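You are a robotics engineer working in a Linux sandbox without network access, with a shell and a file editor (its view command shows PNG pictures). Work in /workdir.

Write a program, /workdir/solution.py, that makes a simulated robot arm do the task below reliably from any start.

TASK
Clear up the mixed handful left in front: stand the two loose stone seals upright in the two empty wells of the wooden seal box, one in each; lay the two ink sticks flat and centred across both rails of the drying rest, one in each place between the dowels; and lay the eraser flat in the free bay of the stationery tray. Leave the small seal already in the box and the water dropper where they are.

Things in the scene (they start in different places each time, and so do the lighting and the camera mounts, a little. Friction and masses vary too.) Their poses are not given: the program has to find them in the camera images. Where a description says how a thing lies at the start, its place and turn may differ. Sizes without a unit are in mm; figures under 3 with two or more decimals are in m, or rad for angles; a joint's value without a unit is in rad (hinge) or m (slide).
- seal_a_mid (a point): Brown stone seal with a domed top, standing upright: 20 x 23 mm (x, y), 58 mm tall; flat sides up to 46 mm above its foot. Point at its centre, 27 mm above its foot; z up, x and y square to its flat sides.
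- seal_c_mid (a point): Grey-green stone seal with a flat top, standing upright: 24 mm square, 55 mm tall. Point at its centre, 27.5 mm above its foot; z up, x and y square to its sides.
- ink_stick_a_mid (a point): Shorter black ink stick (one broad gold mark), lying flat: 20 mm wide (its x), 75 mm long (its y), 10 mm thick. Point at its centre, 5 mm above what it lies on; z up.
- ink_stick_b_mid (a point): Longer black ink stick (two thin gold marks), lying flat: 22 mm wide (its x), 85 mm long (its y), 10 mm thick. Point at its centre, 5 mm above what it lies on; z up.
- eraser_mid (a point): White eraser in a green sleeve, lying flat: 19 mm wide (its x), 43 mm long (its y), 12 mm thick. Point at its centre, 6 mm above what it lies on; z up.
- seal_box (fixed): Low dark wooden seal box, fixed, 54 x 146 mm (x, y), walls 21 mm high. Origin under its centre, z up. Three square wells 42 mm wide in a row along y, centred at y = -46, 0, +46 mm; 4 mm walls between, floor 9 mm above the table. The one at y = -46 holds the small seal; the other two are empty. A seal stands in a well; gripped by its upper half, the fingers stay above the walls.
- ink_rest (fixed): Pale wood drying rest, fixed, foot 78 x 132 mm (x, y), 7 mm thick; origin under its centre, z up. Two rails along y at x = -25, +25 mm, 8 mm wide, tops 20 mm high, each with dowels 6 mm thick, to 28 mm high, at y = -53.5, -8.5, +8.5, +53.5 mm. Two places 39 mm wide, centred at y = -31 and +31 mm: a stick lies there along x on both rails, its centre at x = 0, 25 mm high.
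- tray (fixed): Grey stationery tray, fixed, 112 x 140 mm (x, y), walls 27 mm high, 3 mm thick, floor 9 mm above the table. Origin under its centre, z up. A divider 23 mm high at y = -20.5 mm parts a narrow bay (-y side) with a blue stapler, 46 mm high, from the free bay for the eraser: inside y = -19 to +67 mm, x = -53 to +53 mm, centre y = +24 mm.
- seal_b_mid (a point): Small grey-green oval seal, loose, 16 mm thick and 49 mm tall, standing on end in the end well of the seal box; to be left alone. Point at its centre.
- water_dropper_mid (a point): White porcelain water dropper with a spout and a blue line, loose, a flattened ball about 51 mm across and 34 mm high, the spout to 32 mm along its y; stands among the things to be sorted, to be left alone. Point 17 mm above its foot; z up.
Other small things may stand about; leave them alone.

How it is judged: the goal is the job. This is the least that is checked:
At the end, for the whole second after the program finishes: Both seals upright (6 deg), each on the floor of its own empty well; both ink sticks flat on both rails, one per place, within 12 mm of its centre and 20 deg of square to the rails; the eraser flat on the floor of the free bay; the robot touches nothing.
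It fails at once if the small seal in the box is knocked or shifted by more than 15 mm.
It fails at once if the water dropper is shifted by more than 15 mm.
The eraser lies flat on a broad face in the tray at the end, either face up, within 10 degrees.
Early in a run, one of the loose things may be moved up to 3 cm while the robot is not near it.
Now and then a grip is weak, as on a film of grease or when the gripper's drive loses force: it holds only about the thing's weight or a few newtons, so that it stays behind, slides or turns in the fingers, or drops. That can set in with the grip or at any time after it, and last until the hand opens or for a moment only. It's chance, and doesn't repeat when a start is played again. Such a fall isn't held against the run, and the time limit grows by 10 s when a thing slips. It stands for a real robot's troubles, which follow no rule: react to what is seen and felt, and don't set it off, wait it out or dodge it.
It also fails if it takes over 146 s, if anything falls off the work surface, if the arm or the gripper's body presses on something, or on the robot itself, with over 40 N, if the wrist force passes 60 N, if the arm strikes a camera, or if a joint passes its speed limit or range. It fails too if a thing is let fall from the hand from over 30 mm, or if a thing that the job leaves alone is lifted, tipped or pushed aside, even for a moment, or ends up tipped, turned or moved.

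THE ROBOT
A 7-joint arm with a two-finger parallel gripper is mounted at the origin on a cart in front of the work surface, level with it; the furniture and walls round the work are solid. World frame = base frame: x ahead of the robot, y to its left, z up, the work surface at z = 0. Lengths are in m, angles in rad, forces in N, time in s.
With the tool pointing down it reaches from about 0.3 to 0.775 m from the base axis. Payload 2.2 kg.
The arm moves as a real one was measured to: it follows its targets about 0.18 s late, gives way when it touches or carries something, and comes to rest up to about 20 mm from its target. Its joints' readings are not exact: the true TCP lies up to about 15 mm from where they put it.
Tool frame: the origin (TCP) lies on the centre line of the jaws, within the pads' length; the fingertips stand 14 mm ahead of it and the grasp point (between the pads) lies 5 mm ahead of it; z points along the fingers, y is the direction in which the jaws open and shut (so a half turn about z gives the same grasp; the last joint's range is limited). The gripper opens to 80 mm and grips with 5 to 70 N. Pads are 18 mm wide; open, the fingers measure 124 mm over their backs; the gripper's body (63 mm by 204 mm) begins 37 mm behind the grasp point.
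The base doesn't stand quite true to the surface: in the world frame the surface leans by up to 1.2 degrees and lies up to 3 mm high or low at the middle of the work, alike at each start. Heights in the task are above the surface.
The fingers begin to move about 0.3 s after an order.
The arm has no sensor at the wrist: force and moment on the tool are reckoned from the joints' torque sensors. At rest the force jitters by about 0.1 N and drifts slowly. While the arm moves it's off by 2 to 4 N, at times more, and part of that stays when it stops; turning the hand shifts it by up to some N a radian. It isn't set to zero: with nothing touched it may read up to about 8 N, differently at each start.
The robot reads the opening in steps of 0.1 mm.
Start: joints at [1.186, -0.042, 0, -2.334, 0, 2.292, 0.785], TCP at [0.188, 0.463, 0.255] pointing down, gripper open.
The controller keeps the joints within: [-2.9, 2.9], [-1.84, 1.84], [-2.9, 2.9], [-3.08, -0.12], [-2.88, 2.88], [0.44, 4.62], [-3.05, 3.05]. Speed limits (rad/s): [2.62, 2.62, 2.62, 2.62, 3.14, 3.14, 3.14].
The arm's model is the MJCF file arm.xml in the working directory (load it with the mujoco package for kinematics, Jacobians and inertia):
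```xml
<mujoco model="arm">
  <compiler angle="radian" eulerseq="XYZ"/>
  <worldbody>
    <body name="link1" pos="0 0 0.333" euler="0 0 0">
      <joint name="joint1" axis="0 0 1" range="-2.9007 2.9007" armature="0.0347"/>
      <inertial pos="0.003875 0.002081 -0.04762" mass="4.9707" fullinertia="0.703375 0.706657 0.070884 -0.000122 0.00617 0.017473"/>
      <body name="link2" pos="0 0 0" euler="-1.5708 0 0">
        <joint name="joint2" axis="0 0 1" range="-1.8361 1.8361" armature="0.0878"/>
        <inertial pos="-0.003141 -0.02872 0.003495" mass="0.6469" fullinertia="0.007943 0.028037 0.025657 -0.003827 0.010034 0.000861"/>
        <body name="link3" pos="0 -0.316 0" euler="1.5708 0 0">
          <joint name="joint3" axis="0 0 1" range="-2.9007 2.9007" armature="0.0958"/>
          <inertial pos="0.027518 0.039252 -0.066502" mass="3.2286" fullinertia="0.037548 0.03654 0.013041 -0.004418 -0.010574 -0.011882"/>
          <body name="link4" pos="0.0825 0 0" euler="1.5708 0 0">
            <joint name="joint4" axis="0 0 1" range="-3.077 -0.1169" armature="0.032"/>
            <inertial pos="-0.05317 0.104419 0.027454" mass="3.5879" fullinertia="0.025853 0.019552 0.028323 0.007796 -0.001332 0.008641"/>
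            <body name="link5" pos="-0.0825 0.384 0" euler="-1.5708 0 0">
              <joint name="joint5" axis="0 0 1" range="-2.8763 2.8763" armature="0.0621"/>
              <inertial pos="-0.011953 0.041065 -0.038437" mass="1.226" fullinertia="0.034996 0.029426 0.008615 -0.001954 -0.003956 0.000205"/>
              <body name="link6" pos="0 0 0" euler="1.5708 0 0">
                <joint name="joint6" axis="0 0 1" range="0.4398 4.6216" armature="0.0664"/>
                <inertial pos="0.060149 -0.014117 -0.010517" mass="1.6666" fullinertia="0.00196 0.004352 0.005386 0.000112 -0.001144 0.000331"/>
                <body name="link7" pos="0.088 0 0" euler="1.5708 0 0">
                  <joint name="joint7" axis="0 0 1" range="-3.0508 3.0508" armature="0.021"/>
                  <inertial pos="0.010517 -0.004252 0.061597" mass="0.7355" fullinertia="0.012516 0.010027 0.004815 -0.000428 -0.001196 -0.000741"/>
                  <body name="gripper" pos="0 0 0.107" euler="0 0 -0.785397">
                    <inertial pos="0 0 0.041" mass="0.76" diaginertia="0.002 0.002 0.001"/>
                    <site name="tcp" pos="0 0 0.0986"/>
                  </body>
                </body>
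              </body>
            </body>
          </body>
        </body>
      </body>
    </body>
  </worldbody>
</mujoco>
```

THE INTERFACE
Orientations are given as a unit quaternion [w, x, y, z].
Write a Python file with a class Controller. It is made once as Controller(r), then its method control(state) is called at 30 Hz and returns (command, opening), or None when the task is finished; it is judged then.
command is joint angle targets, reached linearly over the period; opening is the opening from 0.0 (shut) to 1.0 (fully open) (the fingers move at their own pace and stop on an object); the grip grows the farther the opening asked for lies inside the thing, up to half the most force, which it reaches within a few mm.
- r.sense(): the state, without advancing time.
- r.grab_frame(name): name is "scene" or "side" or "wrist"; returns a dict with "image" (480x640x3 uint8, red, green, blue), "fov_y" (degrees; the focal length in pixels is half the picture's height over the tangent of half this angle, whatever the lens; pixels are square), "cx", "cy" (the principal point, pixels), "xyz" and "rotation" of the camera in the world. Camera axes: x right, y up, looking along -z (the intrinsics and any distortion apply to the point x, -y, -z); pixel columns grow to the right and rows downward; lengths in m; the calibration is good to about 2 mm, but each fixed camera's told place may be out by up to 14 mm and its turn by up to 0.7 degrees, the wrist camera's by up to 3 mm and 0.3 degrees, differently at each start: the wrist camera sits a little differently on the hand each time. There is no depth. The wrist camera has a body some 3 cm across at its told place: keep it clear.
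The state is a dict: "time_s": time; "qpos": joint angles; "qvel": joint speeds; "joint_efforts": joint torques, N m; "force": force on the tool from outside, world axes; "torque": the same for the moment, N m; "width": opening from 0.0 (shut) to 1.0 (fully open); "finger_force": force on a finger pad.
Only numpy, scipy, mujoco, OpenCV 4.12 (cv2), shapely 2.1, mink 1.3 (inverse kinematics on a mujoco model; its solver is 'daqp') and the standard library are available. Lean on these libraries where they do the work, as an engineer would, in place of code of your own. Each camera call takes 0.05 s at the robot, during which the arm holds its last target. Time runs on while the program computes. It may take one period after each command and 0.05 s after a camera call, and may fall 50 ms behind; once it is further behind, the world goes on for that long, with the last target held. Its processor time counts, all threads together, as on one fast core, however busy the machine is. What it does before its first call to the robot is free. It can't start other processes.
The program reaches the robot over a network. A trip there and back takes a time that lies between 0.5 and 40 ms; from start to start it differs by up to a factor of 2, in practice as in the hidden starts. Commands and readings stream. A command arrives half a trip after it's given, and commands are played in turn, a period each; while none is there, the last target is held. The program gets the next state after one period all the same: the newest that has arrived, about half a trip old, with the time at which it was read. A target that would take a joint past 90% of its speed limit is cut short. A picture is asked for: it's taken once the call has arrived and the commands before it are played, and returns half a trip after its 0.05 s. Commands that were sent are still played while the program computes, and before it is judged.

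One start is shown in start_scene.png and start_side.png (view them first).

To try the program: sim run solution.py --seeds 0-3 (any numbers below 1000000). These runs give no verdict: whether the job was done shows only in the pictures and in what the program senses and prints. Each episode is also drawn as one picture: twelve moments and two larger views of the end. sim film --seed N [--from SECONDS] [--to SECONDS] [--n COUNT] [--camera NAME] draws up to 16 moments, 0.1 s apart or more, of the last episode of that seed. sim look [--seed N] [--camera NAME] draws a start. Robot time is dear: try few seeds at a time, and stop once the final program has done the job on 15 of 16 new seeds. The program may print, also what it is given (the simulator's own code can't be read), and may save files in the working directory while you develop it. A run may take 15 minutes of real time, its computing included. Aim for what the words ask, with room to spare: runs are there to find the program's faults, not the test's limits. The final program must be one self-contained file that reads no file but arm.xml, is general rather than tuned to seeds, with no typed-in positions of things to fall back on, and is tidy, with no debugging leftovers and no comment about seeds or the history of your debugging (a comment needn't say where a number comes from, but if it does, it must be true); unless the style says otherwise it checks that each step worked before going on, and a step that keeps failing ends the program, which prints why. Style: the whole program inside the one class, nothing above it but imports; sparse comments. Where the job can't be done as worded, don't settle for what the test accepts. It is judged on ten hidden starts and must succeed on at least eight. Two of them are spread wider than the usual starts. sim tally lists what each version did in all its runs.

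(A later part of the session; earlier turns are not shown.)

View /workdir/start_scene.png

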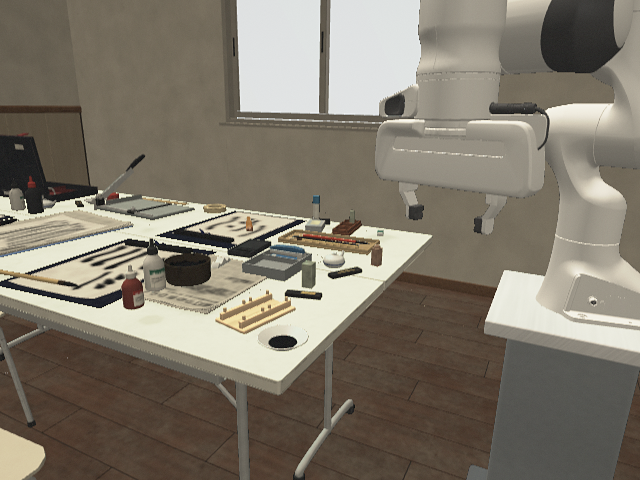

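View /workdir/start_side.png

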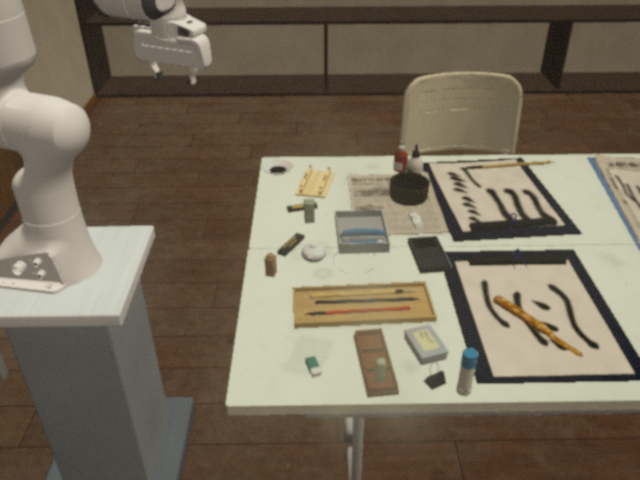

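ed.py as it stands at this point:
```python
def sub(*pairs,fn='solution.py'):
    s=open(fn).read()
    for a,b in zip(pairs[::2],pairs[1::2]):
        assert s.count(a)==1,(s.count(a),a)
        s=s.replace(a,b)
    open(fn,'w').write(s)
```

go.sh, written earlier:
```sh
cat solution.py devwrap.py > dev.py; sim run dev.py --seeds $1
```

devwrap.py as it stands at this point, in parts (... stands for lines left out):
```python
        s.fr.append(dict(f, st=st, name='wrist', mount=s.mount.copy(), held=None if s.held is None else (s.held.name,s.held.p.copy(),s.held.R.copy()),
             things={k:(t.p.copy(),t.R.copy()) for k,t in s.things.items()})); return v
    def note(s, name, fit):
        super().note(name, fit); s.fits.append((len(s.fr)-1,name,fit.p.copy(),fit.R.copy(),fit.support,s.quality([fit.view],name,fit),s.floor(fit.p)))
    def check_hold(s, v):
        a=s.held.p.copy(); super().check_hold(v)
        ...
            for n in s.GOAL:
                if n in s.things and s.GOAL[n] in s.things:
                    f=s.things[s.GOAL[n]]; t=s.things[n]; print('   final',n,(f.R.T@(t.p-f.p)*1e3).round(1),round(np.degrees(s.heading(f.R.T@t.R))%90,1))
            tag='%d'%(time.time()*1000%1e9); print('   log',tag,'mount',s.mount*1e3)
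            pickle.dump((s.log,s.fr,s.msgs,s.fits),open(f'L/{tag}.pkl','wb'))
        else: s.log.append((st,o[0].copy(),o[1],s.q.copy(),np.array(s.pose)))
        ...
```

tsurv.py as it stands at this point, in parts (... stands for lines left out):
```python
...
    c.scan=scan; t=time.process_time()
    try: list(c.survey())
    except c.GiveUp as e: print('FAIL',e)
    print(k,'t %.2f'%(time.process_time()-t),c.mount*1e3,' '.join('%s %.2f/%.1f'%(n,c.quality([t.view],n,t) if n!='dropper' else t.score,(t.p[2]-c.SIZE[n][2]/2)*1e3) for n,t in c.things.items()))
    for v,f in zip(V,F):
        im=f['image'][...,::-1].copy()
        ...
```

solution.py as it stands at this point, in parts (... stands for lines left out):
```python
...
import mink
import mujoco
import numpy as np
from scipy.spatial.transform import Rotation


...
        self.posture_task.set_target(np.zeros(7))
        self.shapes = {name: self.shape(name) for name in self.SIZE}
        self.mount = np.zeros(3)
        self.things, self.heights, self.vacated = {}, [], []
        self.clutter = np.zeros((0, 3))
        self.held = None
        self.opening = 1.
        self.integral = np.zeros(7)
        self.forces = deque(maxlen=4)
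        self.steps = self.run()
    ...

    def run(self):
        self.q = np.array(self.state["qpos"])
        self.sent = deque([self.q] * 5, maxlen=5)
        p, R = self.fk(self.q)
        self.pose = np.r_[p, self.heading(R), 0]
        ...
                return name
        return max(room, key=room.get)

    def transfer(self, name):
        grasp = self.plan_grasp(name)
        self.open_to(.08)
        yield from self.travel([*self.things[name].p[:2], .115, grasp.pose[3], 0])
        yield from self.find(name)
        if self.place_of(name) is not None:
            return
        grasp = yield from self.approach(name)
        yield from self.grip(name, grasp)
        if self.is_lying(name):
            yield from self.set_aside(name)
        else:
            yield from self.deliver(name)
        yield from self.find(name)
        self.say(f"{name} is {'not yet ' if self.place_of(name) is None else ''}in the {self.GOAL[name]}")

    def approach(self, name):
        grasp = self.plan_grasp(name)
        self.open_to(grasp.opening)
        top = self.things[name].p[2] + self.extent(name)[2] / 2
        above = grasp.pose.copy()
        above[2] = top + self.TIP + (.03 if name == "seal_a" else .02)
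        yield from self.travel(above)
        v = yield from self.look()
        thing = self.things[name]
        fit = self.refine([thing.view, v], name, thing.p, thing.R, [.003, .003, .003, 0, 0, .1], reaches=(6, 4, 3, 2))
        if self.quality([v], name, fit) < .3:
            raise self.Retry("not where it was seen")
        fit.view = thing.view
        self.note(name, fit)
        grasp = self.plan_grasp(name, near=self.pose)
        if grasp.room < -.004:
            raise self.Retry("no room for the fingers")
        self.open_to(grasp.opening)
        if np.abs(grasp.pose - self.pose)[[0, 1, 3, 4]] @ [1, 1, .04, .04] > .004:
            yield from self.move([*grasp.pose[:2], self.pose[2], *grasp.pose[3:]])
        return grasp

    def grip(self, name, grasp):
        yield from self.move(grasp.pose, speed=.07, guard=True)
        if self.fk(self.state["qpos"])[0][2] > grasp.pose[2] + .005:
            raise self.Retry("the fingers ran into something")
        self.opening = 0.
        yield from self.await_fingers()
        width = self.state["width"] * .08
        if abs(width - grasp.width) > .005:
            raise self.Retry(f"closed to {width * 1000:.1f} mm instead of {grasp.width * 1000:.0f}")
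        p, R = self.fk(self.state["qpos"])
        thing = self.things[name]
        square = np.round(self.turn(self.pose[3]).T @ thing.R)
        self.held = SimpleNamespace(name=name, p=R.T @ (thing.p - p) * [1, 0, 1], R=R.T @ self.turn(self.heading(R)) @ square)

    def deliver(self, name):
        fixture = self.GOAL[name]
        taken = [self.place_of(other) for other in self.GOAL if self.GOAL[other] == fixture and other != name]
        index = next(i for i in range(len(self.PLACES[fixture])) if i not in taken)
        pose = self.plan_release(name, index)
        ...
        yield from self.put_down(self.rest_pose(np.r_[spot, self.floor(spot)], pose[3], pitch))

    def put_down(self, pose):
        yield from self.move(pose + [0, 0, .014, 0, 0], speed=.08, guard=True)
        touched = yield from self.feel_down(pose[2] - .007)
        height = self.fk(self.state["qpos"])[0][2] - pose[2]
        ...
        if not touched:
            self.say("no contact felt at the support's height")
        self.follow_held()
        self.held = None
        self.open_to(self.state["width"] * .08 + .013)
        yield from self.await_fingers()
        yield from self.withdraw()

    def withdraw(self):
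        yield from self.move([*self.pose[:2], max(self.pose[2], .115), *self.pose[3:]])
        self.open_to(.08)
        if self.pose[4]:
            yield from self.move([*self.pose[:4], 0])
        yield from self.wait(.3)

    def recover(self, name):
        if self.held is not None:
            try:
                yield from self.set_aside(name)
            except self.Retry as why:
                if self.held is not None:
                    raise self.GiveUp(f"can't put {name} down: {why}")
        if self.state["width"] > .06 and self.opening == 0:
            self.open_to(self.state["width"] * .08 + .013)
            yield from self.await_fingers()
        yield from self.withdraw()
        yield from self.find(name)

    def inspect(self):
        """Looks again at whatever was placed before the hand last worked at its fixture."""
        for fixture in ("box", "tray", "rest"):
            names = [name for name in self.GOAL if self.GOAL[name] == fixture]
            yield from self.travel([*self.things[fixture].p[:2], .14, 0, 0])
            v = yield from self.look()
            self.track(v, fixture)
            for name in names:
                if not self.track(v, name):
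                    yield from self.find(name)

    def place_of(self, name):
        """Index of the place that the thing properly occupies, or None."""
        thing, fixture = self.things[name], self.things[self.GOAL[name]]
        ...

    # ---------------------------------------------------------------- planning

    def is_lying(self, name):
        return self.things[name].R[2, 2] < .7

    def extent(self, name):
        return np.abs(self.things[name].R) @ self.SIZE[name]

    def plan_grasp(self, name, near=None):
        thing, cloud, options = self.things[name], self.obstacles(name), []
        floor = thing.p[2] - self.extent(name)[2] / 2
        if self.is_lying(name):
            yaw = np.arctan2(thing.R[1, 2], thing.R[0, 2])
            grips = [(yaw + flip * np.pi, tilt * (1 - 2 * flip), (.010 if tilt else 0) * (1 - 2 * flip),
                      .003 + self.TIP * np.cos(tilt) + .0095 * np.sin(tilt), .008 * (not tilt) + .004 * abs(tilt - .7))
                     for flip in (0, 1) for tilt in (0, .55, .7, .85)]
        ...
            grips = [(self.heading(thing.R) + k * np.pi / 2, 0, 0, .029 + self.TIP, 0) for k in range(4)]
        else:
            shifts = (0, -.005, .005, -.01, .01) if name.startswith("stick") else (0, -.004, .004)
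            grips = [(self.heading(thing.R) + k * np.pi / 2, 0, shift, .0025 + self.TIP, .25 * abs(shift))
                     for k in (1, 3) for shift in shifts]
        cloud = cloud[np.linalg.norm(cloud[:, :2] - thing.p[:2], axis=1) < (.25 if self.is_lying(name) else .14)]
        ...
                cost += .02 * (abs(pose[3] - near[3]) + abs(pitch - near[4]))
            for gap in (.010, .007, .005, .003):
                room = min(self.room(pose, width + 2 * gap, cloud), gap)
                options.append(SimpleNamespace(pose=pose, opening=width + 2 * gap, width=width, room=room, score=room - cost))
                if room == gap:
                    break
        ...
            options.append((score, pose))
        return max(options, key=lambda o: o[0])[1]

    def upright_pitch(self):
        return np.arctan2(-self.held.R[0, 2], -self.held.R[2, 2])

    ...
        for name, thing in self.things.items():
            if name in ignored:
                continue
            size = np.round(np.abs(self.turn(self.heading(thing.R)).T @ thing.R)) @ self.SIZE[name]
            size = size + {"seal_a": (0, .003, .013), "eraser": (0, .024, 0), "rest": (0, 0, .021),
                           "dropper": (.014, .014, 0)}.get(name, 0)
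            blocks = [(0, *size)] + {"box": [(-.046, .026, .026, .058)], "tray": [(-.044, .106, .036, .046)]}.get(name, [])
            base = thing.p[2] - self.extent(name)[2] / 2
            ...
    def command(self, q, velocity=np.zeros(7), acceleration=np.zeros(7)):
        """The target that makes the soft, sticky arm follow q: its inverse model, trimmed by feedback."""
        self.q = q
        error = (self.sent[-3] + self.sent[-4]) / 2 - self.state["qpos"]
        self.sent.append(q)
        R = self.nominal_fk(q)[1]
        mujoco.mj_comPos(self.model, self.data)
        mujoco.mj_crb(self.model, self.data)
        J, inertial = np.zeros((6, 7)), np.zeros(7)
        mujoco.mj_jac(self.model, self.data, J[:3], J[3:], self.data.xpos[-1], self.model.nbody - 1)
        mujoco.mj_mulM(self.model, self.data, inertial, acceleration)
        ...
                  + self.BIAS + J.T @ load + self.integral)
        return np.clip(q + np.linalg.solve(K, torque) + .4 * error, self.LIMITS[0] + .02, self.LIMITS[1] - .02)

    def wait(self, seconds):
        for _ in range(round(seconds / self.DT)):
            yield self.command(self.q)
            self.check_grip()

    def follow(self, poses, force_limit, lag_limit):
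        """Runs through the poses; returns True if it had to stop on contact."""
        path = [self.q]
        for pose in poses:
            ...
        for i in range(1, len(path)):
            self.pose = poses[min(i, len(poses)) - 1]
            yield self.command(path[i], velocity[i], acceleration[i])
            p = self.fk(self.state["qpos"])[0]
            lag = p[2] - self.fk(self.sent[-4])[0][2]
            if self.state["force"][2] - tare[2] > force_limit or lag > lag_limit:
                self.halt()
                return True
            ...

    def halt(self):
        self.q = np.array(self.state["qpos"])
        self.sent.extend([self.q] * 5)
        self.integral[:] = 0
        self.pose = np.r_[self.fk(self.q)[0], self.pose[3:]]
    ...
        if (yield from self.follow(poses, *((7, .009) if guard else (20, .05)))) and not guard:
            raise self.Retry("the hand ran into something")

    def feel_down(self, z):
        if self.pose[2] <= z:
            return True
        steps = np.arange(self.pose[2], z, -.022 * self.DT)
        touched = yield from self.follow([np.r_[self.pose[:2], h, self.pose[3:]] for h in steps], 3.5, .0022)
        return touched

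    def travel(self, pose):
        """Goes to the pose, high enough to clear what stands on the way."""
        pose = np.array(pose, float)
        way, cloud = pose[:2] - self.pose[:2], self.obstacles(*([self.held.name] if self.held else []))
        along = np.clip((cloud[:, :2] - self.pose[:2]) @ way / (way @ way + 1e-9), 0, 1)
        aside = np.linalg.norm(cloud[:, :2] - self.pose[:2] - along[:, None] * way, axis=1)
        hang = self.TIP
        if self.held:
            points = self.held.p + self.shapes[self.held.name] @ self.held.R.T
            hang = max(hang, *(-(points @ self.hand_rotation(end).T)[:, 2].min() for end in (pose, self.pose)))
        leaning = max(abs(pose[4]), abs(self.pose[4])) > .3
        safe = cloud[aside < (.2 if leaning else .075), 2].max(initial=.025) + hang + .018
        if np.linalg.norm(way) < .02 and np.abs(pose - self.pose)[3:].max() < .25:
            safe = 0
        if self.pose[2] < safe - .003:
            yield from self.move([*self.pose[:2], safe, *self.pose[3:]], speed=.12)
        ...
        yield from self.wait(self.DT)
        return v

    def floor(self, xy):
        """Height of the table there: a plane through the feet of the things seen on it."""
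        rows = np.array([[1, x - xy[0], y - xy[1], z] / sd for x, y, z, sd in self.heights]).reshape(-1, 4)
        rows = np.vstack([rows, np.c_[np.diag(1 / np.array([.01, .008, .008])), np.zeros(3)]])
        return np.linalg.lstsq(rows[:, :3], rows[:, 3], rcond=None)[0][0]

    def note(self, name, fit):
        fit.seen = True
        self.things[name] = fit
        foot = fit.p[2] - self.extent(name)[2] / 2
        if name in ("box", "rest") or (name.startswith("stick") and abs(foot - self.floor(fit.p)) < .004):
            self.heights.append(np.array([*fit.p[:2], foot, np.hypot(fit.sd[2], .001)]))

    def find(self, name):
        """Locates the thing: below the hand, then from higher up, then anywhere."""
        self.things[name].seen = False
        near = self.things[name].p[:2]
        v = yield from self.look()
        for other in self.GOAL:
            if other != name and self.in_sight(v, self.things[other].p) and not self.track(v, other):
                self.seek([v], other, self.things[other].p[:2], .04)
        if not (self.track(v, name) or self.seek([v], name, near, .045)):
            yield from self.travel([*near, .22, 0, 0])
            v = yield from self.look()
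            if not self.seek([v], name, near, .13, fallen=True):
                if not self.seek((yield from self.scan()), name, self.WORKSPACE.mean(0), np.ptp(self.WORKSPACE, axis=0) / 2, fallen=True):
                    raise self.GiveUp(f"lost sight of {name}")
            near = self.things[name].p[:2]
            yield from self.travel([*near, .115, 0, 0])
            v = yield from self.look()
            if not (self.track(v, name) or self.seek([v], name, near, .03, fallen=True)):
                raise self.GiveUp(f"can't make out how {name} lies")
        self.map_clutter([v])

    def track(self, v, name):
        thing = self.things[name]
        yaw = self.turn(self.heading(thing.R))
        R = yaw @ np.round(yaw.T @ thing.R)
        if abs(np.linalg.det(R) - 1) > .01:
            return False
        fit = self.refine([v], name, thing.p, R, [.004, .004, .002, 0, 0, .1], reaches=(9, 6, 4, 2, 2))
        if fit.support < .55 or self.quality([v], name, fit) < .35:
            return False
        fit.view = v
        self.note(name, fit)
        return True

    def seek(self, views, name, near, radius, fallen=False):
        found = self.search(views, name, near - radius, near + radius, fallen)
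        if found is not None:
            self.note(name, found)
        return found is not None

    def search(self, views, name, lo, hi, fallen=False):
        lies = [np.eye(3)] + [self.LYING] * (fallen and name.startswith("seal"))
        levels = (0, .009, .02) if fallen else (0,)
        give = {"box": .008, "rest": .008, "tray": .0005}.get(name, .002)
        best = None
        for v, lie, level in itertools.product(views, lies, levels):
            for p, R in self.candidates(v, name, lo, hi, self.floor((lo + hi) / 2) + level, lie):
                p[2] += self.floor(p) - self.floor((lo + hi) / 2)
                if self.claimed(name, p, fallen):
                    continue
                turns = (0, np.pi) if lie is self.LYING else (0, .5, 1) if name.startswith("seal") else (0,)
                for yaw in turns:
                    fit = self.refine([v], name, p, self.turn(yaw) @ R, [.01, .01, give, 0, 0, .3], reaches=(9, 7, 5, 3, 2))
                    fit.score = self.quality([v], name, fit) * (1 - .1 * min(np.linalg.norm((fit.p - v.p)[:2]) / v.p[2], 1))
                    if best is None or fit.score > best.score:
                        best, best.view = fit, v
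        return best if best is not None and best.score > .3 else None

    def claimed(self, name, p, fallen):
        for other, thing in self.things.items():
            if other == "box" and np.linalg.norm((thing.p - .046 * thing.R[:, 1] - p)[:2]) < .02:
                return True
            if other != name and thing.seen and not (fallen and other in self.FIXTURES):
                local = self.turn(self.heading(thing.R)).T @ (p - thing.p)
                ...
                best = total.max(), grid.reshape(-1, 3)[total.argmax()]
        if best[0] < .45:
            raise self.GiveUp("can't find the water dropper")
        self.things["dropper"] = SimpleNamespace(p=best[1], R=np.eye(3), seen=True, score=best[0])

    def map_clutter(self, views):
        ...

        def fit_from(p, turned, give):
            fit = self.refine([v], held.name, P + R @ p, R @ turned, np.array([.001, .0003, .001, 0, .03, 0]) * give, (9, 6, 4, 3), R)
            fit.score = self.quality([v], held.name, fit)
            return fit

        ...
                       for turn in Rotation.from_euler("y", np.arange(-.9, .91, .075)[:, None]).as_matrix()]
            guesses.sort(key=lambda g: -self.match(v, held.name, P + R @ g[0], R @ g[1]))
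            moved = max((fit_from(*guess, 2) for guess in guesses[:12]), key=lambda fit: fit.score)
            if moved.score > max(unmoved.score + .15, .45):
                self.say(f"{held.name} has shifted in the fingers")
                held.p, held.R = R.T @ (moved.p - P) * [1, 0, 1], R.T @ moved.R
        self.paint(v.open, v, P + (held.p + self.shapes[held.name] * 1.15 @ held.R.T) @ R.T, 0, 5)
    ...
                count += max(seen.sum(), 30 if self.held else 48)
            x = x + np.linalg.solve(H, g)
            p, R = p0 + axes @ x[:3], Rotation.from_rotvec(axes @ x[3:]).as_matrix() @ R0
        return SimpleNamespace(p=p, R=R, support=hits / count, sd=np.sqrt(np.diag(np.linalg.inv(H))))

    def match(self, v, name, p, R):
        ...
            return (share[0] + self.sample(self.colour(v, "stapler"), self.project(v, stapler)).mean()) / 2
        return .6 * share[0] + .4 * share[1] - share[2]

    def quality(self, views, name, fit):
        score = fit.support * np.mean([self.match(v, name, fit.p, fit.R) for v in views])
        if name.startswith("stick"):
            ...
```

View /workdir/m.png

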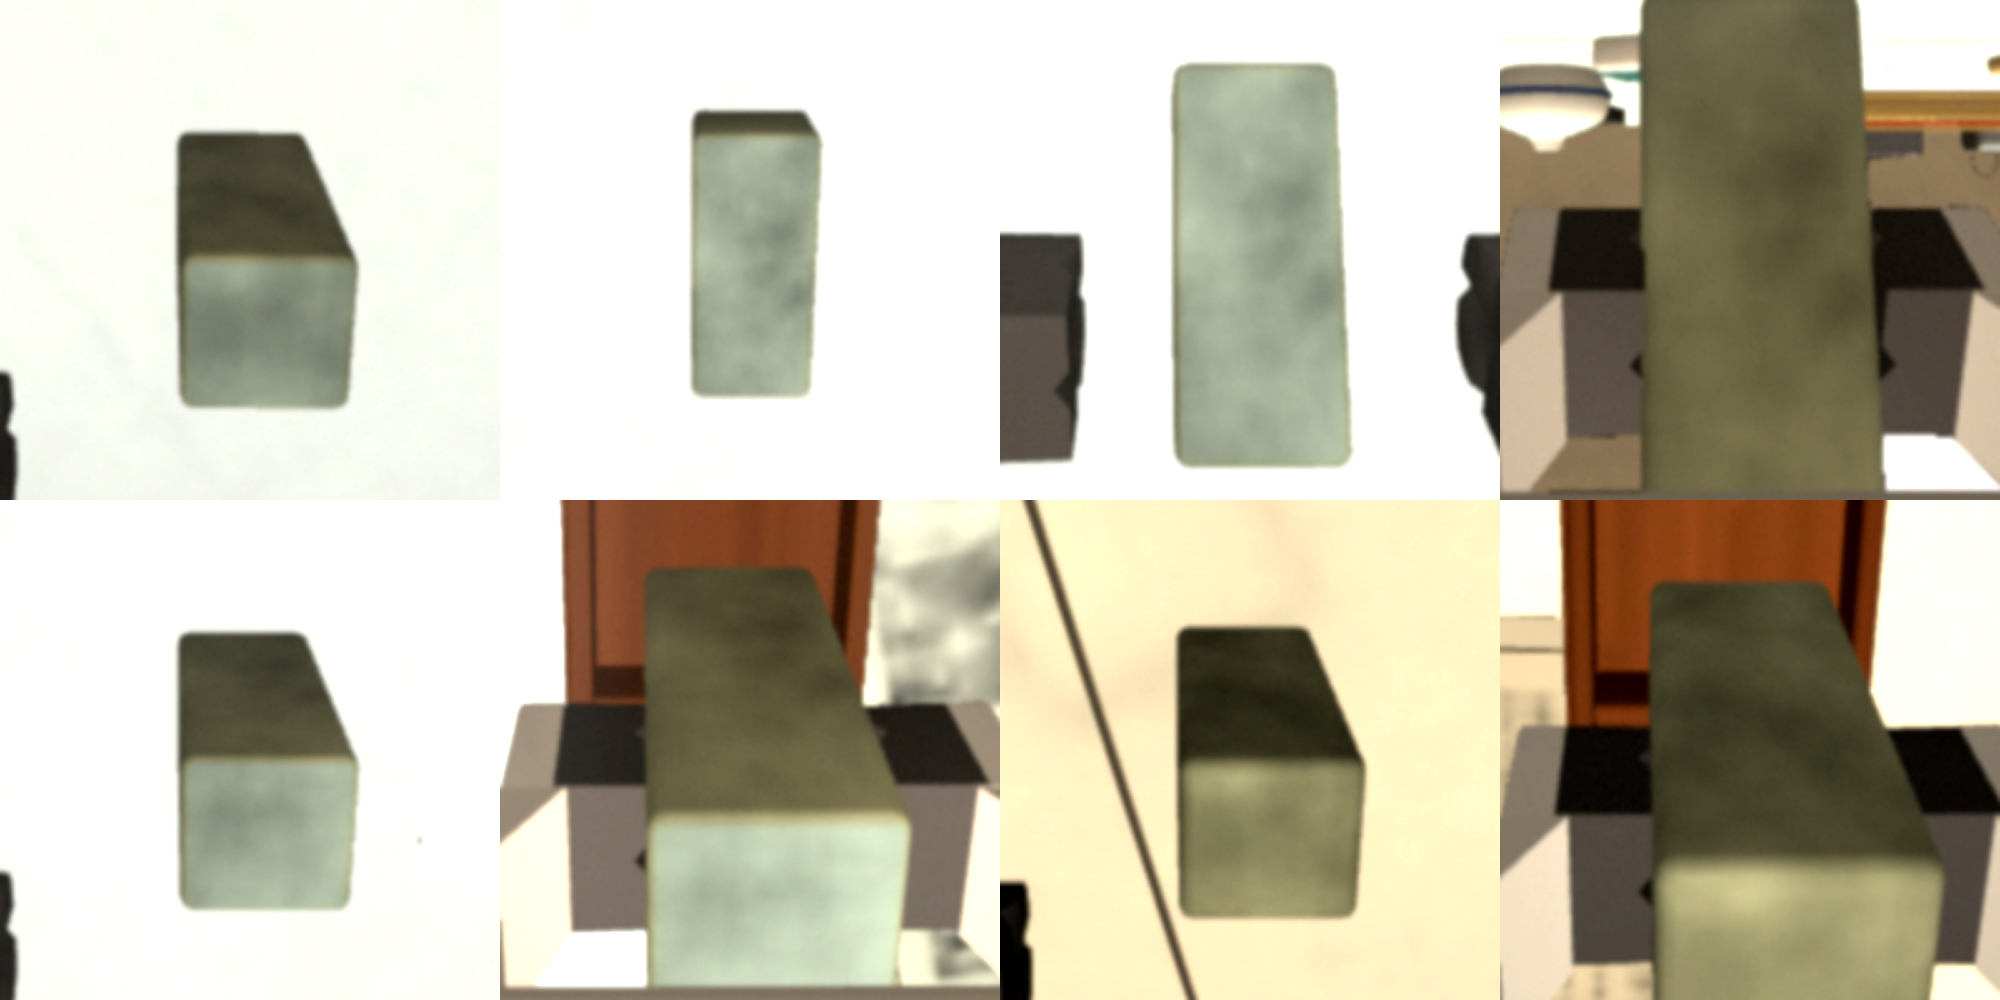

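```bash
cd /workdir; python - <<'E'
from ed import sub
import re
s=open('solution.py').read()
def swap(name,new):
    global s
    m=re.search(r'    def %s\(.*?(?=\n    (def |@static|# -----))'%name,s,re.S); assert m,name
    s=s[:m.start()]+new.strip('\n')+'\n'+s[m.end():]
swap('transfer','''
    def transfer(self, name):
        self.open_to(.08)
        yield from self.travel([*self.things[name].p[:2], self.HOVER, self.plan_grasp(name).pose[3], 0])
        yield from self.find(name)
        if self.place_of(name) is not None:
            return
        if name == "seal_c" and self.is_lying(name):
            yield from self.tell_ends(name)
        grasp = yield from self.approach(name)
        yield from self.grip(name, grasp)
        if self.is_lying(name):
            yield from self.set_aside(name)
        else:
            yield from self.deliver(name)
        yield from self.find(name)
        self.say(f"{name} is {'not yet ' if self.place_of(name) is None else ''}in the {self.GOAL[name]}")
''')
swap('approach','''
    def approach(self, name):
        grasp = self.plan_grasp(name)
        self.open_to(grasp.opening)
        thing, above = self.things[name], grasp.pose.copy()
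        above[2] = thing.p[2] + self.extent(name)[2] / 2 + self.TIP + (.03 if name == "seal_a" else .02)
        yield from self.travel(above)
        v = yield from self.look()
        tilt = .05 * self.is_askew(thing.R)
        fit = self.refine([thing.view, v], name, thing.p, thing.R, [.003, .003, .003, tilt, tilt, .1], (6, 4, 3, 2))
        if self.quality(v, name, fit) < .3:
            raise self.Retry("not where it was seen")
        fit.view = v
        self.note(name, fit)
        if name == "seal_c" and self.top_pattern is None:
            self.top_pattern = self.end_pattern(v, name, 1)
        grasp = self.plan_grasp(name, near=self.pose)
        if grasp.room < -.004:
            raise self.Retry("no room for the fingers")
        if abs(grasp.opening - self.state["width"] * .08) > .003:
            self.open_to(grasp.opening)
            yield from self.await_fingers()
        if np.abs(grasp.pose - self.pose)[[0, 1, 3, 4]] @ [1, 1, .04, .04] > .003:
            yield from self.travel([*grasp.pose[:2], self.pose[2], *grasp.pose[3:]])
        return grasp
''')
swap('grip','''
    def grip(self, name, grasp):
        yield from self.move(grasp.pose, speed=.04, guard=True)
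        if self.fk(self.state["qpos"])[0][2] > grasp.pose[2] + .004:
            raise self.Retry("the fingers ran into something")
        self.opening = 0.
        yield from self.await_fingers()
        width = self.state["width"] * .08
        if abs(width - self.SIZE[name][0]) > .005:
            raise self.Retry(f"the fingers closed to {width * 1000:.1f} mm, which isn't its width")
        p, R = self.fk(self.state["qpos"])
        thing = self.things[name]
        axes = R.T @ thing.R
        across = axes[:, np.abs(axes[1]).argmax()]
        squared = Rotation.align_vectors([0, np.sign(across[1]), 0], across)[0].as_matrix() @ axes
        self.held = SimpleNamespace(name=name, p=R.T @ (thing.p - p) * [1, 0, 1], R=squared)
''')
swap('recover','''
    def recover(self, name):
        if self.held is not None:
            try:
                yield from self.set_aside(name)
            except self.Retry as why:
                if self.held is not None:
                    raise self.GiveUp(f"can't put {name} down: {why}")
        yield from self.wait(.2)
        if self.opening == 0 and self.state["width"] > .06:
            self.open_to(self.state["width"] * .08 + .013)
            yield from self.await_fingers()
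        yield from self.withdraw()
        self.things[name].disturbed = True
        yield from self.find(name)
''')
swap('inspect','''
    def inspect(self):
        """A last look at each fixture, in case later work has upset something."""
        for fixture in sorted(self.FIXTURES, key=lambda f: abs(self.things[f].p[1] - self.pose[1])):
            if self.state["time_s"] > self.TIME_LIMIT - 12:
                return
            yield from self.travel([*self.things[fixture].p[:2], .14, 0, 0])
            v = yield from self.look()
            for name in self.GOAL:
                if self.GOAL[name] == fixture and not self.track(v, name):
                    yield from self.find(name)
''')
swap('is_lying','''
    def is_lying(self, name):
        return name.startswith("seal") and self.things[name].R[2, 2] < .93

    @staticmethod
    def is_askew(R):
        return np.abs(R[2]).max() < .998
''')
swap('move','''
    def move(self, pose, speed=.25, guard=False, bend=np.zeros(2)):
        delta = np.asarray(pose, float) - self.pose
        distance, angle = np.linalg.norm(delta[:3]) + 1.5 * np.linalg.norm(bend), abs(delta[3]) + 1.5 * abs(delta[4])
        seconds = max(.35, distance / speed, 2.2 * np.sqrt(distance), angle / .95, .9 * np.sqrt(angle))
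        u = np.linspace(0, 1, round(seconds / self.DT) + 1)[1:, None]
        u = u ** 3 * (10 - 15 * u + 6 * u * u)
        poses = self.pose + delta * u + np.r_[bend, 0, 0, 0] * 4 * u * (1 - u)
        if (yield from self.follow(poses, *((7, .007) if guard else (20, .05)))) and not guard:
            raise self.Retry("the hand ran into something")
''')
swap('feel_down','''
    def feel_down(self, z):
        drops = np.cumsum(np.minimum(np.arange(1, 150) / 6, 1) * .016 * self.DT)
        poses = [self.pose - [0, 0, drop, 0, 0] for drop in drops if self.pose[2] - drop > z]
        return bool(poses) and (yield from self.follow(poses, 3.5, .0025))
''')
swap('travel','''
    def travel(self, pose):
        """Goes to the pose, over whatever stands on the way."""
        pose = np.array(pose, float)
        if np.linalg.norm(pose[:2] - self.pose[:2]) < .02 and np.abs(pose - self.pose)[3:].max() < .25:
            safe, bend = min(pose[2], self.pose[2]), np.zeros(2)
        else:
            safe, bend = self.plan_route(pose)
        if self.pose[2] < safe - .003:
            yield from self.move([*self.pose[:2], safe, *self.pose[3:]], speed=.12)
        yield from self.move([*pose[:2], max(pose[2], safe), *pose[3:]], bend=bend)
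        if pose[2] < safe - .003:
            yield from self.move(pose, speed=.1, guard=True)
''')
swap('floor','''
    def floor(self, xy):
        """Height of the table there: the calibrated zero, unless the fixtures' feet clearly say otherwise."""
        rows = np.array([[1, x - xy[0], y - xy[1], z] for x, y, z in self.feet.values()]).reshape(-1, 4)
        rows = np.vstack([rows, np.c_[np.diag([.1, .3, .3]), np.zeros(3)]])
        z = np.linalg.lstsq(rows[:, :3], rows[:, 3], rcond=None)[0][0]
        return z - np.clip(z, -.0025, .0025)
''')
swap('note','''
    def note(self, name, fit):
        fit.seen, fit.disturbed = True, name in self.things and self.things[name].disturbed
        self.things[name] = fit
        foot = fit.p[2] - self.extent(name)[2] / 2
        if name in ("box", "rest"):
            self.feet[name] = (*fit.p[:2], foot)
        # A picture tells distance less well than direction: what is about on the table is on it.
        gap, ray = foot - self.floor(fit.p), fit.p - fit.view.p
        if gap < .004:
            fit.p = fit.p - ray * gap / ray[2]
''')
swap('find','''
    def find(self, name):
        """Locates the thing: where it should be, then round about from higher up, then anywhere."""
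        thing = self.things[name]
        thing.seen, near = False, thing.p[:2]
        if np.linalg.norm(near - self.pose[:2]) > .05 or not (yield from self.find_below(name)):
            self.things[name].disturbed = True
            yield from self.travel([*near, .22, self.pose[3], 0])
            found = self.search([(yield from self.look())], name, near - .12, near + .12, fallen=True)
            if found is None or found.score < .5:
                wide = self.search((yield from self.scan()), name, *self.WORKSPACE, fallen=True)
                found = max(filter(None, (found, wide)), key=lambda fit: fit.score, default=None)
            if found is None:
                raise self.GiveUp(f"lost sight of {name}")
            self.note(name, found)
            yield from self.travel([*found.p[:2], self.HOVER, self.pose[3], 0])
            if not (yield from self.find_below(name, least=.3)):
                raise self.GiveUp(f"can't make out how {name} lies")

    def find_below(self, name, least=.45):
        v = yield from self.look()
        for other in self.GOAL:
            thing = self.things[other]
            if other != name and self.place_of(other) is None and self.in_sight(v, thing.p) and not self.track(v, other):
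                moved = self.search([v], other, thing.p[:2] - .04, thing.p[:2] + .04, thing.disturbed)
                if moved is not None and moved.score > .5:
                    self.note(other, moved)
        thing = self.things[name]
        fit = self.refit(v, name)
        if fit.score < .7:
            found = self.search([v], name, thing.p[:2] - .045, thing.p[:2] + .045, thing.disturbed)
            fit = found if found is not None and found.score > fit.score + .1 else fit
        if fit.score > least:
            self.note(name, fit)
            self.map_clutter([v])
        return fit.score > least

    def refit(self, v, name):
        thing = self.things[name]
        nearest = max(Rotation.create_group("O").as_matrix(), key=lambda turn: (thing.R @ turn)[2, 2] + 1e-3 * np.trace(turn))
        level = self.turn(self.heading(thing.R @ nearest)) @ nearest.T
        fit = self.settle(v, name, thing.p, level, [.004, .004, .001, 0, 0, .1])
        if thing.disturbed and fit.score < .8:
            askew = self.settle(v, name, thing.p, thing.R, [.004, .004, .003, .1, .1, .1])
            fit = askew if askew.score > fit.score + .15 else fit
        return fit

    def settle(self, v, name, p, R, sigma):
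        fit = self.refine([v], name, p, R, sigma, (9, 7, 5, 3, 2))
        fit.view, fit.score = v, self.quality(v, name, fit)
        return fit
''')
swap('track','''
    def track(self, v, name):
        fit = self.refit(v, name)
        good = fit.support > .55 and fit.score > .35
        if good:
            self.note(name, fit)
        return good
''')
swap('seek','''
    def tell_ends(self, name):
        """The flat-topped seal's ends differ only in the stone's mottling: looks at both to find its top."""
        thing, likeness = self.things[name], {}
        yaw = self.heading(thing.R[:, 2:]) + np.pi / 2
        yaw = min((self.wrap(yaw + flip, thing.p) for flip in (0, np.pi)), key=lambda yaw: abs(yaw - self.pose[3]))
        for end in (1, -1):
            pose = np.r_[(thing.p + .135 * end * thing.R[:, 2])[:2], self.HOVER, yaw, 0]
            likeness[end] = .55
            if pose[0] < self.WORKSPACE[1, 0] - .07 and self.reachable(pose):
                yield from self.travel(pose)
                pattern = self.end_pattern((yield from self.look()), name, end)
                likeness[end] = max(np.sum(np.rot90(pattern, k) * self.top_pattern) for k in range(4))
        if likeness[-1] > likeness[1]:
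            thing.R = thing.R * [1, -1, -1]
        self.say(f"{name} lies on its side; its ends match its top by {likeness[1]:.2f} and {likeness[-1]:.2f}")

    def end_pattern(self, v, name, end):
        thing = self.things[name]
        fit = self.refine([v], name, thing.p, thing.R, [.002, .002, .001, 0, 0, .02], (4, 3, 2))
        xy = self.grid([-.009, -.009], [.009, .009], .0005)
        face = np.dstack([xy, np.full(xy.shape[:2], self.SIZE[name][2] / 2)]) * [1, end, end]
        shade = cv2.GaussianBlur(self.sample(v.tone[..., 0], self.project(v, fit.p + face @ fit.R.T)), (0, 0), 2).ravel()
        ramp = np.c_[xy.reshape(-1, 2), np.ones(len(shade))]
        shade = shade - ramp @ np.linalg.lstsq(ramp, shade, rcond=None)[0]
        return (shade / (np.linalg.norm(shade) + 1e-9)).reshape(xy.shape[:2])
''')
swap('search','''
    def search(self, views, name, lo, hi, fallen=False):
        """The best fit of the thing between lo and hi; a fallen one may be lying, tilted or on top of something."""
        lies = [np.eye(3)] + [self.LYING] * (fallen and name.startswith("seal"))
        give = {"box": .008, "rest": .008, "tray": .0005}.get(name, .004 if fallen else .002)
        fits = []
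        for v, lie, level in itertools.product(views, lies, (0, .009, .02) if fallen else (0,)):
            if level == .009 and len(views) > 1:
                continue
            for p, R in self.candidates(v, name, lo, hi, self.floor(v.p) + level, lie):
                if not self.claimed(name, p, fallen):
                    for yaw in (0, np.pi) if lie is self.LYING else (0, .5, 1) if name.startswith("seal") else (0,):
                        fits.append(self.settle(v, name, p, self.turn(yaw) @ R, [.01, .01, give, 0, 0, .3]))
        fits.sort(key=lambda fit: -fit.score)
        if fallen and fits and fits[0].score < .8:
            for fit, tilt in itertools.product(fits[:3], (-.3, 0, .3)):
                lean = Rotation.from_rotvec(tilt * fit.R[:, 0]).as_matrix()
                fits.append(self.settle(fit.view, name, fit.p, lean @ fit.R, [.01, .01, .006, .2, .2, .3]))
        best = max(fits, default=None, key=lambda fit: fit.score - .15 * self.is_askew(fit.R)
                   - .1 * np.linalg.norm((fit.p - fit.view.p)[:2]) / fit.view.p[2])
        return best if best is not None and best.score > .3 else None
''')
s=s[:s.index('    def quality(')]+'''    def quality(self, v, name, fit):
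        support = (1 + fit.support) / 2 if name == "tray" else fit.support
        score = support * self.match(v, name, fit.p, fit.R)
        if name.startswith("stick"):
            face = np.dstack([self.grid([-.008, -.03], [.008, .03], .001), np.full((17, 61), .005)])
            gold = self.sample(self.colour(v, "gold"), self.project(v, fit.p + face @ fit.R.T))
            broad = cv2.erode(gold, np.ones((6, 10))).max() > .5
            score *= .8 if gold.mean() < .03 else 1 if broad == (name == "stick_a") else .3
        return score
'''
open('solution.py','w').write(s)
sub('    TRIES = 5\n','    TIME_LIMIT = 146\n    TRIES = 6\n    HOVER = .115\n',
'from scipy.spatial.transform','from scipy.spatial import cKDTree\nfrom scipy.spatial.transform',
'self.things, self.heights, self.vacated = {}, [], []','self.things, self.feet, self.vacated = {}, {}, []',
'        self.held = None\n        self.opening = 1.\n','        self.held = self.top_pattern = None\n        self.opening = 1.\n        self.delay = 3.7\n',
'deque([self.q] * 5, maxlen=5)','deque([self.q] * 8, maxlen=8)','[self.q] * 5)','[self.q] * 8)',
'''        error = (self.sent[-3] + self.sent[-4]) / 2 - self.state["qpos"]
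        self.sent.append(q)
''','''        self.sent.append(q)
        error, moving = self.due() - self.state["qpos"], np.asarray(self.state["qvel"])
        if moving @ moving > .1:
            self.delay = np.clip(self.delay + .04 * error @ moving / (moving @ moving) / self.DT, 2.5, 5.5)
''',
'''    def wait(self, seconds):''','''    def due(self):
        """Where the joints should be by now, the commands being some periods late."""
        whole, part = divmod(self.delay, 1)
        return (1 - part) * self.sent[-1 - int(whole)] + part * self.sent[-2 - int(whole)]

    def wait(self, seconds):''',
'''            p = self.fk(self.state["qpos"])[0]
            lag = p[2] - self.fk(self.sent[-4])[0][2]
''','''            lag = self.fk(self.state["qpos"])[0][2] - self.fk(self.due())[0][2]
''',
'max(self.pose[2], .115)','max(self.pose[2], self.HOVER)',
'self.quality([v], held.name, fit)','self.quality(v, held.name, fit)',
'seen=True, score=best[0]','seen=True',
', support=hits / count, sd=np.sqrt(np.diag(np.linalg.inv(H))))',', support=hits / count)',
'''        floor = thing.p[2] - self.extent(name)[2] / 2
        if self.is_lying(name):
            yaw = np.arctan2(thing.R[1, 2], thing.R[0, 2])
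''','''        floor = thing.p[2] - self.SIZE[name][0 if self.is_lying(name) else 2] / 2
        if self.is_lying(name):
            yaw = self.heading(thing.R[:, 2:])
''',
'.0025 + self.TIP, .25','.002 + self.TIP, .25',
'opening=width + 2 * gap, width=width,','opening=width + 2 * gap,',
'''    def upright_pitch(self):''','''    def plan_route(self, pose):
        """Height and sideways bend of the way. A load goes low, over bare table, and wide of what must stay put."""
        name = self.held and self.held.name
        cloud, u = self.obstacles(name), np.linspace(0, 1, 40)[:, None]
        leaning = max(abs(pose[4]), abs(self.pose[4])) > .3
        parts = [(.2 if leaning else .07, self.TIP + .015), (.12, -.032 + .015)]
        bends, radius = [np.zeros(2)], 0
        if self.held:
            points = self.held.p + self.shapes[name] @ self.held.R.T
            ends = np.vstack([points @ self.hand_rotation(end).T for end in (pose, self.pose)])
            radius = np.linalg.norm(ends[:, :2], axis=1).max() + (.017 if name == "eraser" else .007)
            parts.append((radius, .02 - ends[:, 2].min()))
            bends += [np.array(bend) for bend in itertools.product((-.1, -.06, -.03, 0, .03, .06), (-.05, 0, .05))]
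        box = self.things.get("box")
        delicate = [self.things["dropper"].p[:2], (box.p - .046 * box.R[:, 1])[:2]] if self.held else []
        low, high = min(pose[0], self.pose[0]) - .01, max(pose[0], self.pose[0]) + .01
        routes = []
        for bend in bends:
            way = self.pose[:2] + (pose[:2] - self.pose[:2]) * u + bend * 4 * u * (1 - u)
            if way[:, 0].min() < low or way[:, 0].max() > high:
                continue
            aside = cKDTree(way).query(cloud[:, :2], distance_upper_bound=.2)[0]
            safe = max(cloud[aside < reach, 2].max(initial=.02) + hang for reach, hang in parts)
            risk = sum(np.mean(np.clip(1 - np.linalg.norm(way - p, axis=1) / (radius + .07), 0, 1)) for p in delicate)
            covered = np.mean(aside < radius) * len(cloud) / 1000 if self.held else 0
            routes.append((safe + .25 * risk + .02 * covered + .1 * np.linalg.norm(bend), safe, bend))
        return min(routes, key=lambda route: route[0])[1:]

    def upright_pitch(self):''',
'covered = np.mean(aside < radius) * len(cloud) / 1000 if self.held else 0','covered = np.sum(aside < radius) / 1000',
'''        yield from self.move(pose + [0, 0, .014, 0, 0], speed=.08, guard=True)''','''        yield from self.move(pose + [0, 0, .012 if self.held.name.startswith("seal") else .008, 0, 0], speed=.05, guard=True)''',
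'''            if moved.score > max(unmoved.score + .15, .45):
                self.say(f"{held.name} has shifted in the fingers")
''','''            if moved.score > max(unmoved.score + .15, .45):
''',
'''        """Runs through the poses; returns True if it had to stop on contact."""''','''        """Runs through the poses; returns True if it had to stop on contact from below."""''',
'''            size = np.round(np.abs(self.turn(self.heading(thing.R)).T @ thing.R)) @ self.SIZE[name]
''','''            size = np.abs(self.turn(self.heading(thing.R)).T @ thing.R) @ self.SIZE[name]
''',
'''            size = size + {"seal_a": (0, .003, .013),''','''            size = size + {"seal_a": (0, .02, 0) if self.is_lying(name) else (0, .003, .013),''',
'''"eraser": (0, .024, 0), "rest": (0, 0, .021),
                           "dropper"''','''"eraser": (0, .024, 0),
                           "rest": (0, 0, .021), "dropper"''')
for fn in ('devwrap.py','tsurv.py','refit.py'):
    t=open(fn).read().replace('quality([fit.view]','quality(fit.view').replace('quality([t.view]','quality(t.view').replace('quality([v]','quality(v').replace("else t.score","else 1"); open(fn,'w').write(t)
E
sed -i "s/'mount',s.mount\*1e3/'mount',s.mount*1e3,'delay',round(s.delay,2)/" devwrap.py
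python tsurv.py L/216161880.pkl; sh go.sh 10-15
```

```text
L/216161880.pkl t 4.10 [-0.2  0.4 -2.4] box 0.94/0.0 rest 1.00/0.0 tray 0.89/0.0 stick_b 1.00/0.0 stick_a 1.00/0.0 eraser 0.86/0.0 seal_c 0.97/0.0 seal_a 0.76/0.0 dropper 1.00/-1.0
seed 10: ran (70.63 s, 2.69 s of it while the program computed)
  peaks (forces smoothed over 0.04 s; joint_speed as a share of its limit): {'wrist_N': 4.78, 'joint_speed': 0.76}
  printed:
      10.6 s     grip stick_b room 10.0 open 42 pose [ 0.548 -0.288  0.016 -1.717  0.   ]
      15.1 s     hold stick_b dp [0. 0. 0.] pitch 0.0 w 21.5 f 35.0
      16.6 s     touch True at 0.4 mm
      19.1 s  stick_b is in the rest
      21.3 s     grip eraser room 10.0 open 39 pose [0.488 0.068 0.016 0.911 0.   ]
      25.6 s     hold eraser dp [0. 0. 0.] pitch 0.0 w 17.3 f 35.0
      27.1 s     touch True at 0.8 mm
      29.6 s  eraser is in the tray
      32.2 s     grip seal_c room 10.0 open 44 pose [ 0.435  0.18   0.043 -0.41   0.   ]
      37.9 s     hold seal_c dp [0. 0. 0.] pitch -0.0 w 23.6 f 35.0
      39.5 s     touch True at -0.3 mm
      42.0 s  seal_c is in the box
      45.4 s     grip stick_a room 10.0 open 40 pose [0.432 0.267 0.016 0.085 0.   ]
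      49.2 s     hold stick_a dp [0. 0. 0.] pitch 0.0 w 19.5 f 35.0
      50.5 s     touch True at 0.2 mm
      53.1 s  stick_a is in the rest
      55.6 s     grip seal_a room 10.0 open 40 pose [ 0.479 -0.043  0.043  0.525  0.   ]
      60.1 s     hold seal_a dp [-0.8  0.   1.5] pitch -0.1 w 19.6 f 35.0
      61.6 s     touch True at -1.6 mm
      64.1 s  seal_a is in the box
      69.3 s  done: everything seen in its place
       final stick_b [  0.8 -30.9  21.5] 0.2
       final stick_a [ 0.1 31.4 20.9] 0.3
       final eraser [ 0.6 24.9  3.1] 0.2
       final seal_c [ 0.9  2.8 24.6] 0.2
       final seal_a [ 0.6 46.7 19. ] 89.6
       log 216736553 mount [ 2.2  2.4 -1.4] delay 3.86
seed 11: ran (70.28 s, 2.91 s of it while the program computed)
  peaks (forces smoothed over 0.04 s; joint_speed as a share of its limit): {'wrist_N': 4.56, 'joint_speed': 0.69}
  printed:
      10.8 s     grip stick_b room 10.0 open 42 pose [0.475 0.123 0.016 1.075 0.   ]
      15.7 s     hold stick_b dp [0. 0. 0.] pitch -0.0 w 21.5 f 35.0
      17.0 s     touch True at 0.2 mm
      19.5 s  stick_b is in the rest
      21.9 s     grip stick_a room 10.0 open 40 pose [ 0.44  -0.018  0.016  0.183  0.   ]
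      25.9 s     hold stick_a dp [0. 0. 0.] pitch 0.0 w 19.5 f 35.0
      27.1 s     touch True at 0.4 mm
      29.5 s  stick_a is in the rest
      32.5 s     grip seal_c room 10.0 open 44 pose [0.511 0.032 0.043 0.647 0.   ]
      37.9 s     hold seal_c dp [-1.6  0.   3.1] pitch -0.3 w 23.6 f 35.0
      39.4 s     touch True at -2.4 mm
      41.8 s  seal_c is in the box
      44.3 s     grip eraser room 10.0 open 39 pose [ 0.547 -0.018  0.016  1.059  0.   ]
      48.6 s     hold eraser dp [ 1.4 -0.  -1.5] pitch 1.5 w 17.3 f 35.0
      49.8 s     touch True at 2.2 mm
      52.3 s  eraser is in the tray
      54.8 s     grip seal_a room 10.0 open 40 pose [ 0.497  0.272  0.043 -0.307  0.   ]
      60.0 s     hold seal_a dp [-1.8  0.   2.9] pitch -1.1 w 19.7 f 32.9
      61.6 s     touch True at -2.4 mm
      63.9 s  seal_a is in the box
      69.0 s  done: everything seen in its place
       final stick_b [ -0.3 -31.5  21.3] 0.0
       final stick_a [ 0.5 31.2 20.3] 0.1
       final eraser [-0.8 23.4  3.3] 89.9
       final seal_c [ 0.1  1.6 24.2] 1.1
       final seal_a [-0.6 48.7 18. ] 89.1
       log 216739285 mount [ 2.8  0.  -0.8] delay 3.7
seed 12: ran (72.14 s, 3.07 s of it while the program computed)
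  peaks (forces smoothed over 0.04 s; joint_speed as a share of its limit): {'wrist_N': 4.33, 'joint_speed': 0.75}
  printed:
      10.1 s     grip stick_a room 10.0 open 40 pose [ 0.438 -0.12   0.016 -0.107  0.   ]
      14.6 s     hold stick_a dp [0. 0. 0.] pitch 0.0 w 19.6 f 19.9
      16.1 s     touch True at 0.2 mm
      18.7 s  stick_a is in the rest
      21.0 s     grip seal_c room 10.0 open 44 pose [ 0.53   0.095  0.043 -0.267  0.   ]
      26.5 s     hold seal_c dp [0. 0. 0.] pitch -0.0 w 23.6 f 35.0
      28.2 s     touch True at -0.2 mm
      30.7 s  seal_c is in the box
      33.5 s     grip stick_b room 10.0 open 42 pose [0.457 0.103 0.016 1.091 0.   ]
      37.4 s     hold stick_b dp [0. 0. 0.] pitch 0.0 w 21.5 f 35.0
      38.9 s     touch True at 0.4 mm
      41.4 s  stick_b is in the rest
      43.9 s     grip seal_a room 10.0 open 40 pose [ 0.516 -0.024  0.043  0.064  0.   ]
      48.8 s     hold seal_a dp [0. 0. 0.] pitch -0.0 w 19.7 f 34.1
      50.2 s     touch True at -0.1 mm
      52.7 s  seal_a is in the box
      54.8 s  eraser: no room for the fingers
      57.7 s  eraser: no room for the fingers
      60.6 s  eraser: no room for the fingers
      63.5 s  eraser: no room for the fingers
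      66.4 s  eraser: no room for the fingers
      69.3 s  eraser: no room for the fingers
      70.7 s  stopped: eraser isn't in place after 6 tries
       final stick_b [-0.4 30.5 21.6] 89.9
       final stick_a [  0.7 -32.2  21.2] 89.8
       final eraser [-160.  -644.4   -7.5] 28.0
       final seal_c [ 0.6 -0.5 24.8] 0.4
       final seal_a [ 0.4 45.8 20. ] 1.0
       log 216746459 mount [-0.6  0.8  1.8] delay 3.92
seed 13: ran (70.63 s, 3.3 s of it while the program computed)
  peaks (forces smoothed over 0.04 s; joint_speed as a share of its limit): {'wrist_N': 4.3, 'joint_speed': 0.7}
  printed:
      10.8 s     grip stick_a room 10.0 open 40 pose [ 0.478  0.087  0.016 -1.286  0.   ]
      14.4 s     hold stick_a dp [2.3 0.  3. ] pitch 2.4 w 19.5 f 35.0
      16.1 s     touch True at -1.7 mm
      18.6 s  stick_a is in the rest
      21.6 s     grip seal_c room 10.0 open 44 pose [ 0.423 -0.141  0.043 -0.338  0.   ]
      26.9 s     hold seal_c dp [0. 0. 0.] pitch -0.0 w 23.6 f 35.0
      28.3 s     touch True at 0.3 mm
      30.8 s  seal_c is in the box
      33.5 s     grip seal_a room 10.0 open 40 pose [ 0.435 -0.055  0.043  0.441  0.   ]
      38.1 s     hold seal_a dp [0. 0. 0.] pitch -0.0 w 19.6 f 35.0
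      39.8 s     touch True at 0.2 mm
      42.3 s  seal_a is in the box
      45.9 s     grip stick_b room 2.0 open 42 pose [0.484 0.284 0.016 1.267 0.   ]
      50.5 s     hold stick_b dp [0. 0. 0.] pitch 0.0 w 21.5 f 35.0
      51.8 s     touch True at 0.0 mm
      54.4 s  stick_b is in the rest
      56.5 s     grip eraser room 4.8 open 29 pose [ 0.507 -0.061  0.016 -0.417  0.   ]
      61.4 s     hold eraser dp [0. 0. 0.] pitch 0.0 w 17.3 f 35.0
      62.6 s     touch True at 1.0 mm
      65.2 s  eraser is in the tray
      69.3 s  done: everything seen in its place
       final stick_b [-0.2 30.6 21.2] 90.0
       final stick_a [  2.2 -32.5  21. ] 89.9
       final eraser [ 0.9 23.9  2.9] 0.0
       final seal_c [ 0.6 -1.4 24. ] 0.5
       final seal_a [ 1.4 44.7 20.3] 89.3
       log 216738560 mount [ 0.6 -0.8  1.4] delay 3.99
seed 14: ran (97.52 s, 9.4 s of it while the program computed)
  peaks (forces smoothed over 0.04 s; joint_speed as a share of its limit): {'wrist_N': 9.3, 'joint_speed': 0.71}
  printed:
      12.7 s     grip eraser room 10.0 open 39 pose [0.445 0.005 0.016 1.609 0.   ]
      17.9 s     hold eraser dp [0. 0. 0.] pitch 0.0 w 17.3 f 35.0
      19.1 s     touch True at 1.1 mm
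      21.7 s  eraser is in the tray
      24.4 s     grip seal_c room 10.0 open 44 pose [0.408 0.184 0.043 0.422 0.   ]
      29.7 s     hold seal_c dp [0. 0. 0.] pitch -0.0 w 23.9 f 8.7
      31.6 s     touch True at -3.9 mm
      34.1 s  seal_c is in the box
      37.4 s     grip seal_a room 10.0 open 40 pose [ 0.415 -0.294  0.043 -1.174  0.   ]
      43.2 s     hold seal_a dp [0. 0. 0.] pitch -0.0 w 19.7 f 31.2
      44.8 s     touch True at 0.8 mm
      56.7 s  seal_a is not yet in the box
      59.8 s     grip stick_a room 10.0 open 40 pose [0.434 0.085 0.016 0.95  0.   ]
      64.9 s     hold stick_a dp [-0.9  0.   3.5] pitch 4.6 w 19.5 f 35.0
      66.3 s     touch True at -1.4 mm
      68.8 s  stick_a is in the rest
      72.7 s     grip stick_b room 5.3 open 42 pose [0.455 0.27  0.016 0.998 0.   ]
      78.2 s     hold stick_b dp [ 2.8 -0.   7. ] pitch -0.4 w 21.4 f 35.0
      79.7 s     touch True at -1.4 mm
      82.2 s  stick_b is in the rest
      94.9 s  seal_a: not where it was seen
      96.1 s  stopped: the hand ran into something
       final stick_b [-2.  30.7 21.6] 90.0
       final stick_a [  0.4 -31.8  20.1] 0.1
       final eraser [ 0.2 25.1  3. ] 0.4
       final seal_c [ 0.6  1.8 22.9] 0.6
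       final seal_a [ 2.2 64.   7.8] 89.1
       log 216882740 mount [ 1.8 -0.2  0.6] delay 4.33
seed 15: ran (99.73 s, 7.36 s of it while the program computed)
  peaks (forces smoothed over 0.04 s; joint_speed as a share of its limit): {'wrist_N': 4.52, 'joint_speed': 0.73}
  printed:
      10.6 s     grip stick_b room 10.0 open 42 pose [0.527 0.179 0.016 0.567 0.   ]
      15.9 s     hold stick_b dp [0. 0. 0.] pitch 0.0 w 21.5 f 35.0
      17.4 s     touch True at -0.3 mm
      20.0 s  stick_b is in the rest
      22.5 s     grip stick_a room 10.0 open 40 pose [ 0.436 -0.185  0.016 -1.158  0.   ]
      26.1 s     hold stick_a dp [0. 0. 0.] pitch -0.0 w 19.5 f 35.0
      27.6 s     touch True at 0.2 mm
      30.1 s  stick_a is in the rest
      33.5 s     grip seal_c room 10.0 open 44 pose [ 0.396  0.272  0.043 -0.17   0.   ]
      38.6 s     hold seal_c dp [0. 0. 0.] pitch -0.0 w 23.6 f 35.0
      40.1 s     touch True at 0.6 mm
      42.5 s  seal_c is in the box
      45.5 s     grip seal_a room 10.0 open 40 pose [ 0.528 -0.026  0.043  0.329  0.   ]
      51.4 s     hold seal_a dp [0. 0. 0.] pitch 0.0 w 19.7 f 32.4
      52.8 s     touch True at 1.0 mm
      65.1 s  seal_a is not yet in the box
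      68.0 s     grip eraser room 2.0 open 39 pose [0.516 0.075 0.016 1.309 0.   ]
      72.3 s     hold eraser dp [0. 0. 0.] pitch -0.0 w 17.6 f 19.2
      73.9 s     touch True at -1.5 mm
      76.5 s  eraser is in the tray
      89.2 s  seal_a: not where it was seen
      98.2 s  stopped: can't make out how seal_a lies
       final stick_b [  0.3 -31.6  21.3] 90.0
       final stick_a [ 0.  31.4 20.9] 0.1
       final eraser [-0.5 24.5  1.2] 0.2
       final seal_c [ 0.3  0.4 25.7] 0.1
       final seal_a [ 4.430e+01 -5.307e+02 -5.000e-01] 15.4
       log 216880216 mount [-0.4  3.2  1.8] delay 3.95
seed 10 drawn, picture: /workdir/pics/film_16_10.png
seed 11 drawn, picture: /workdir/pics/film_16_11.png
seed 12 drawn, picture: /workdir/pics/film_16_12.png
seed 13 drawn, picture: /workdir/pics/film_16_13.png
seed 14 drawn, picture: /workdir/pics/film_16_14.png
seed 15 drawn, picture: /workdir/pics/film_16_15.png
6 run
```

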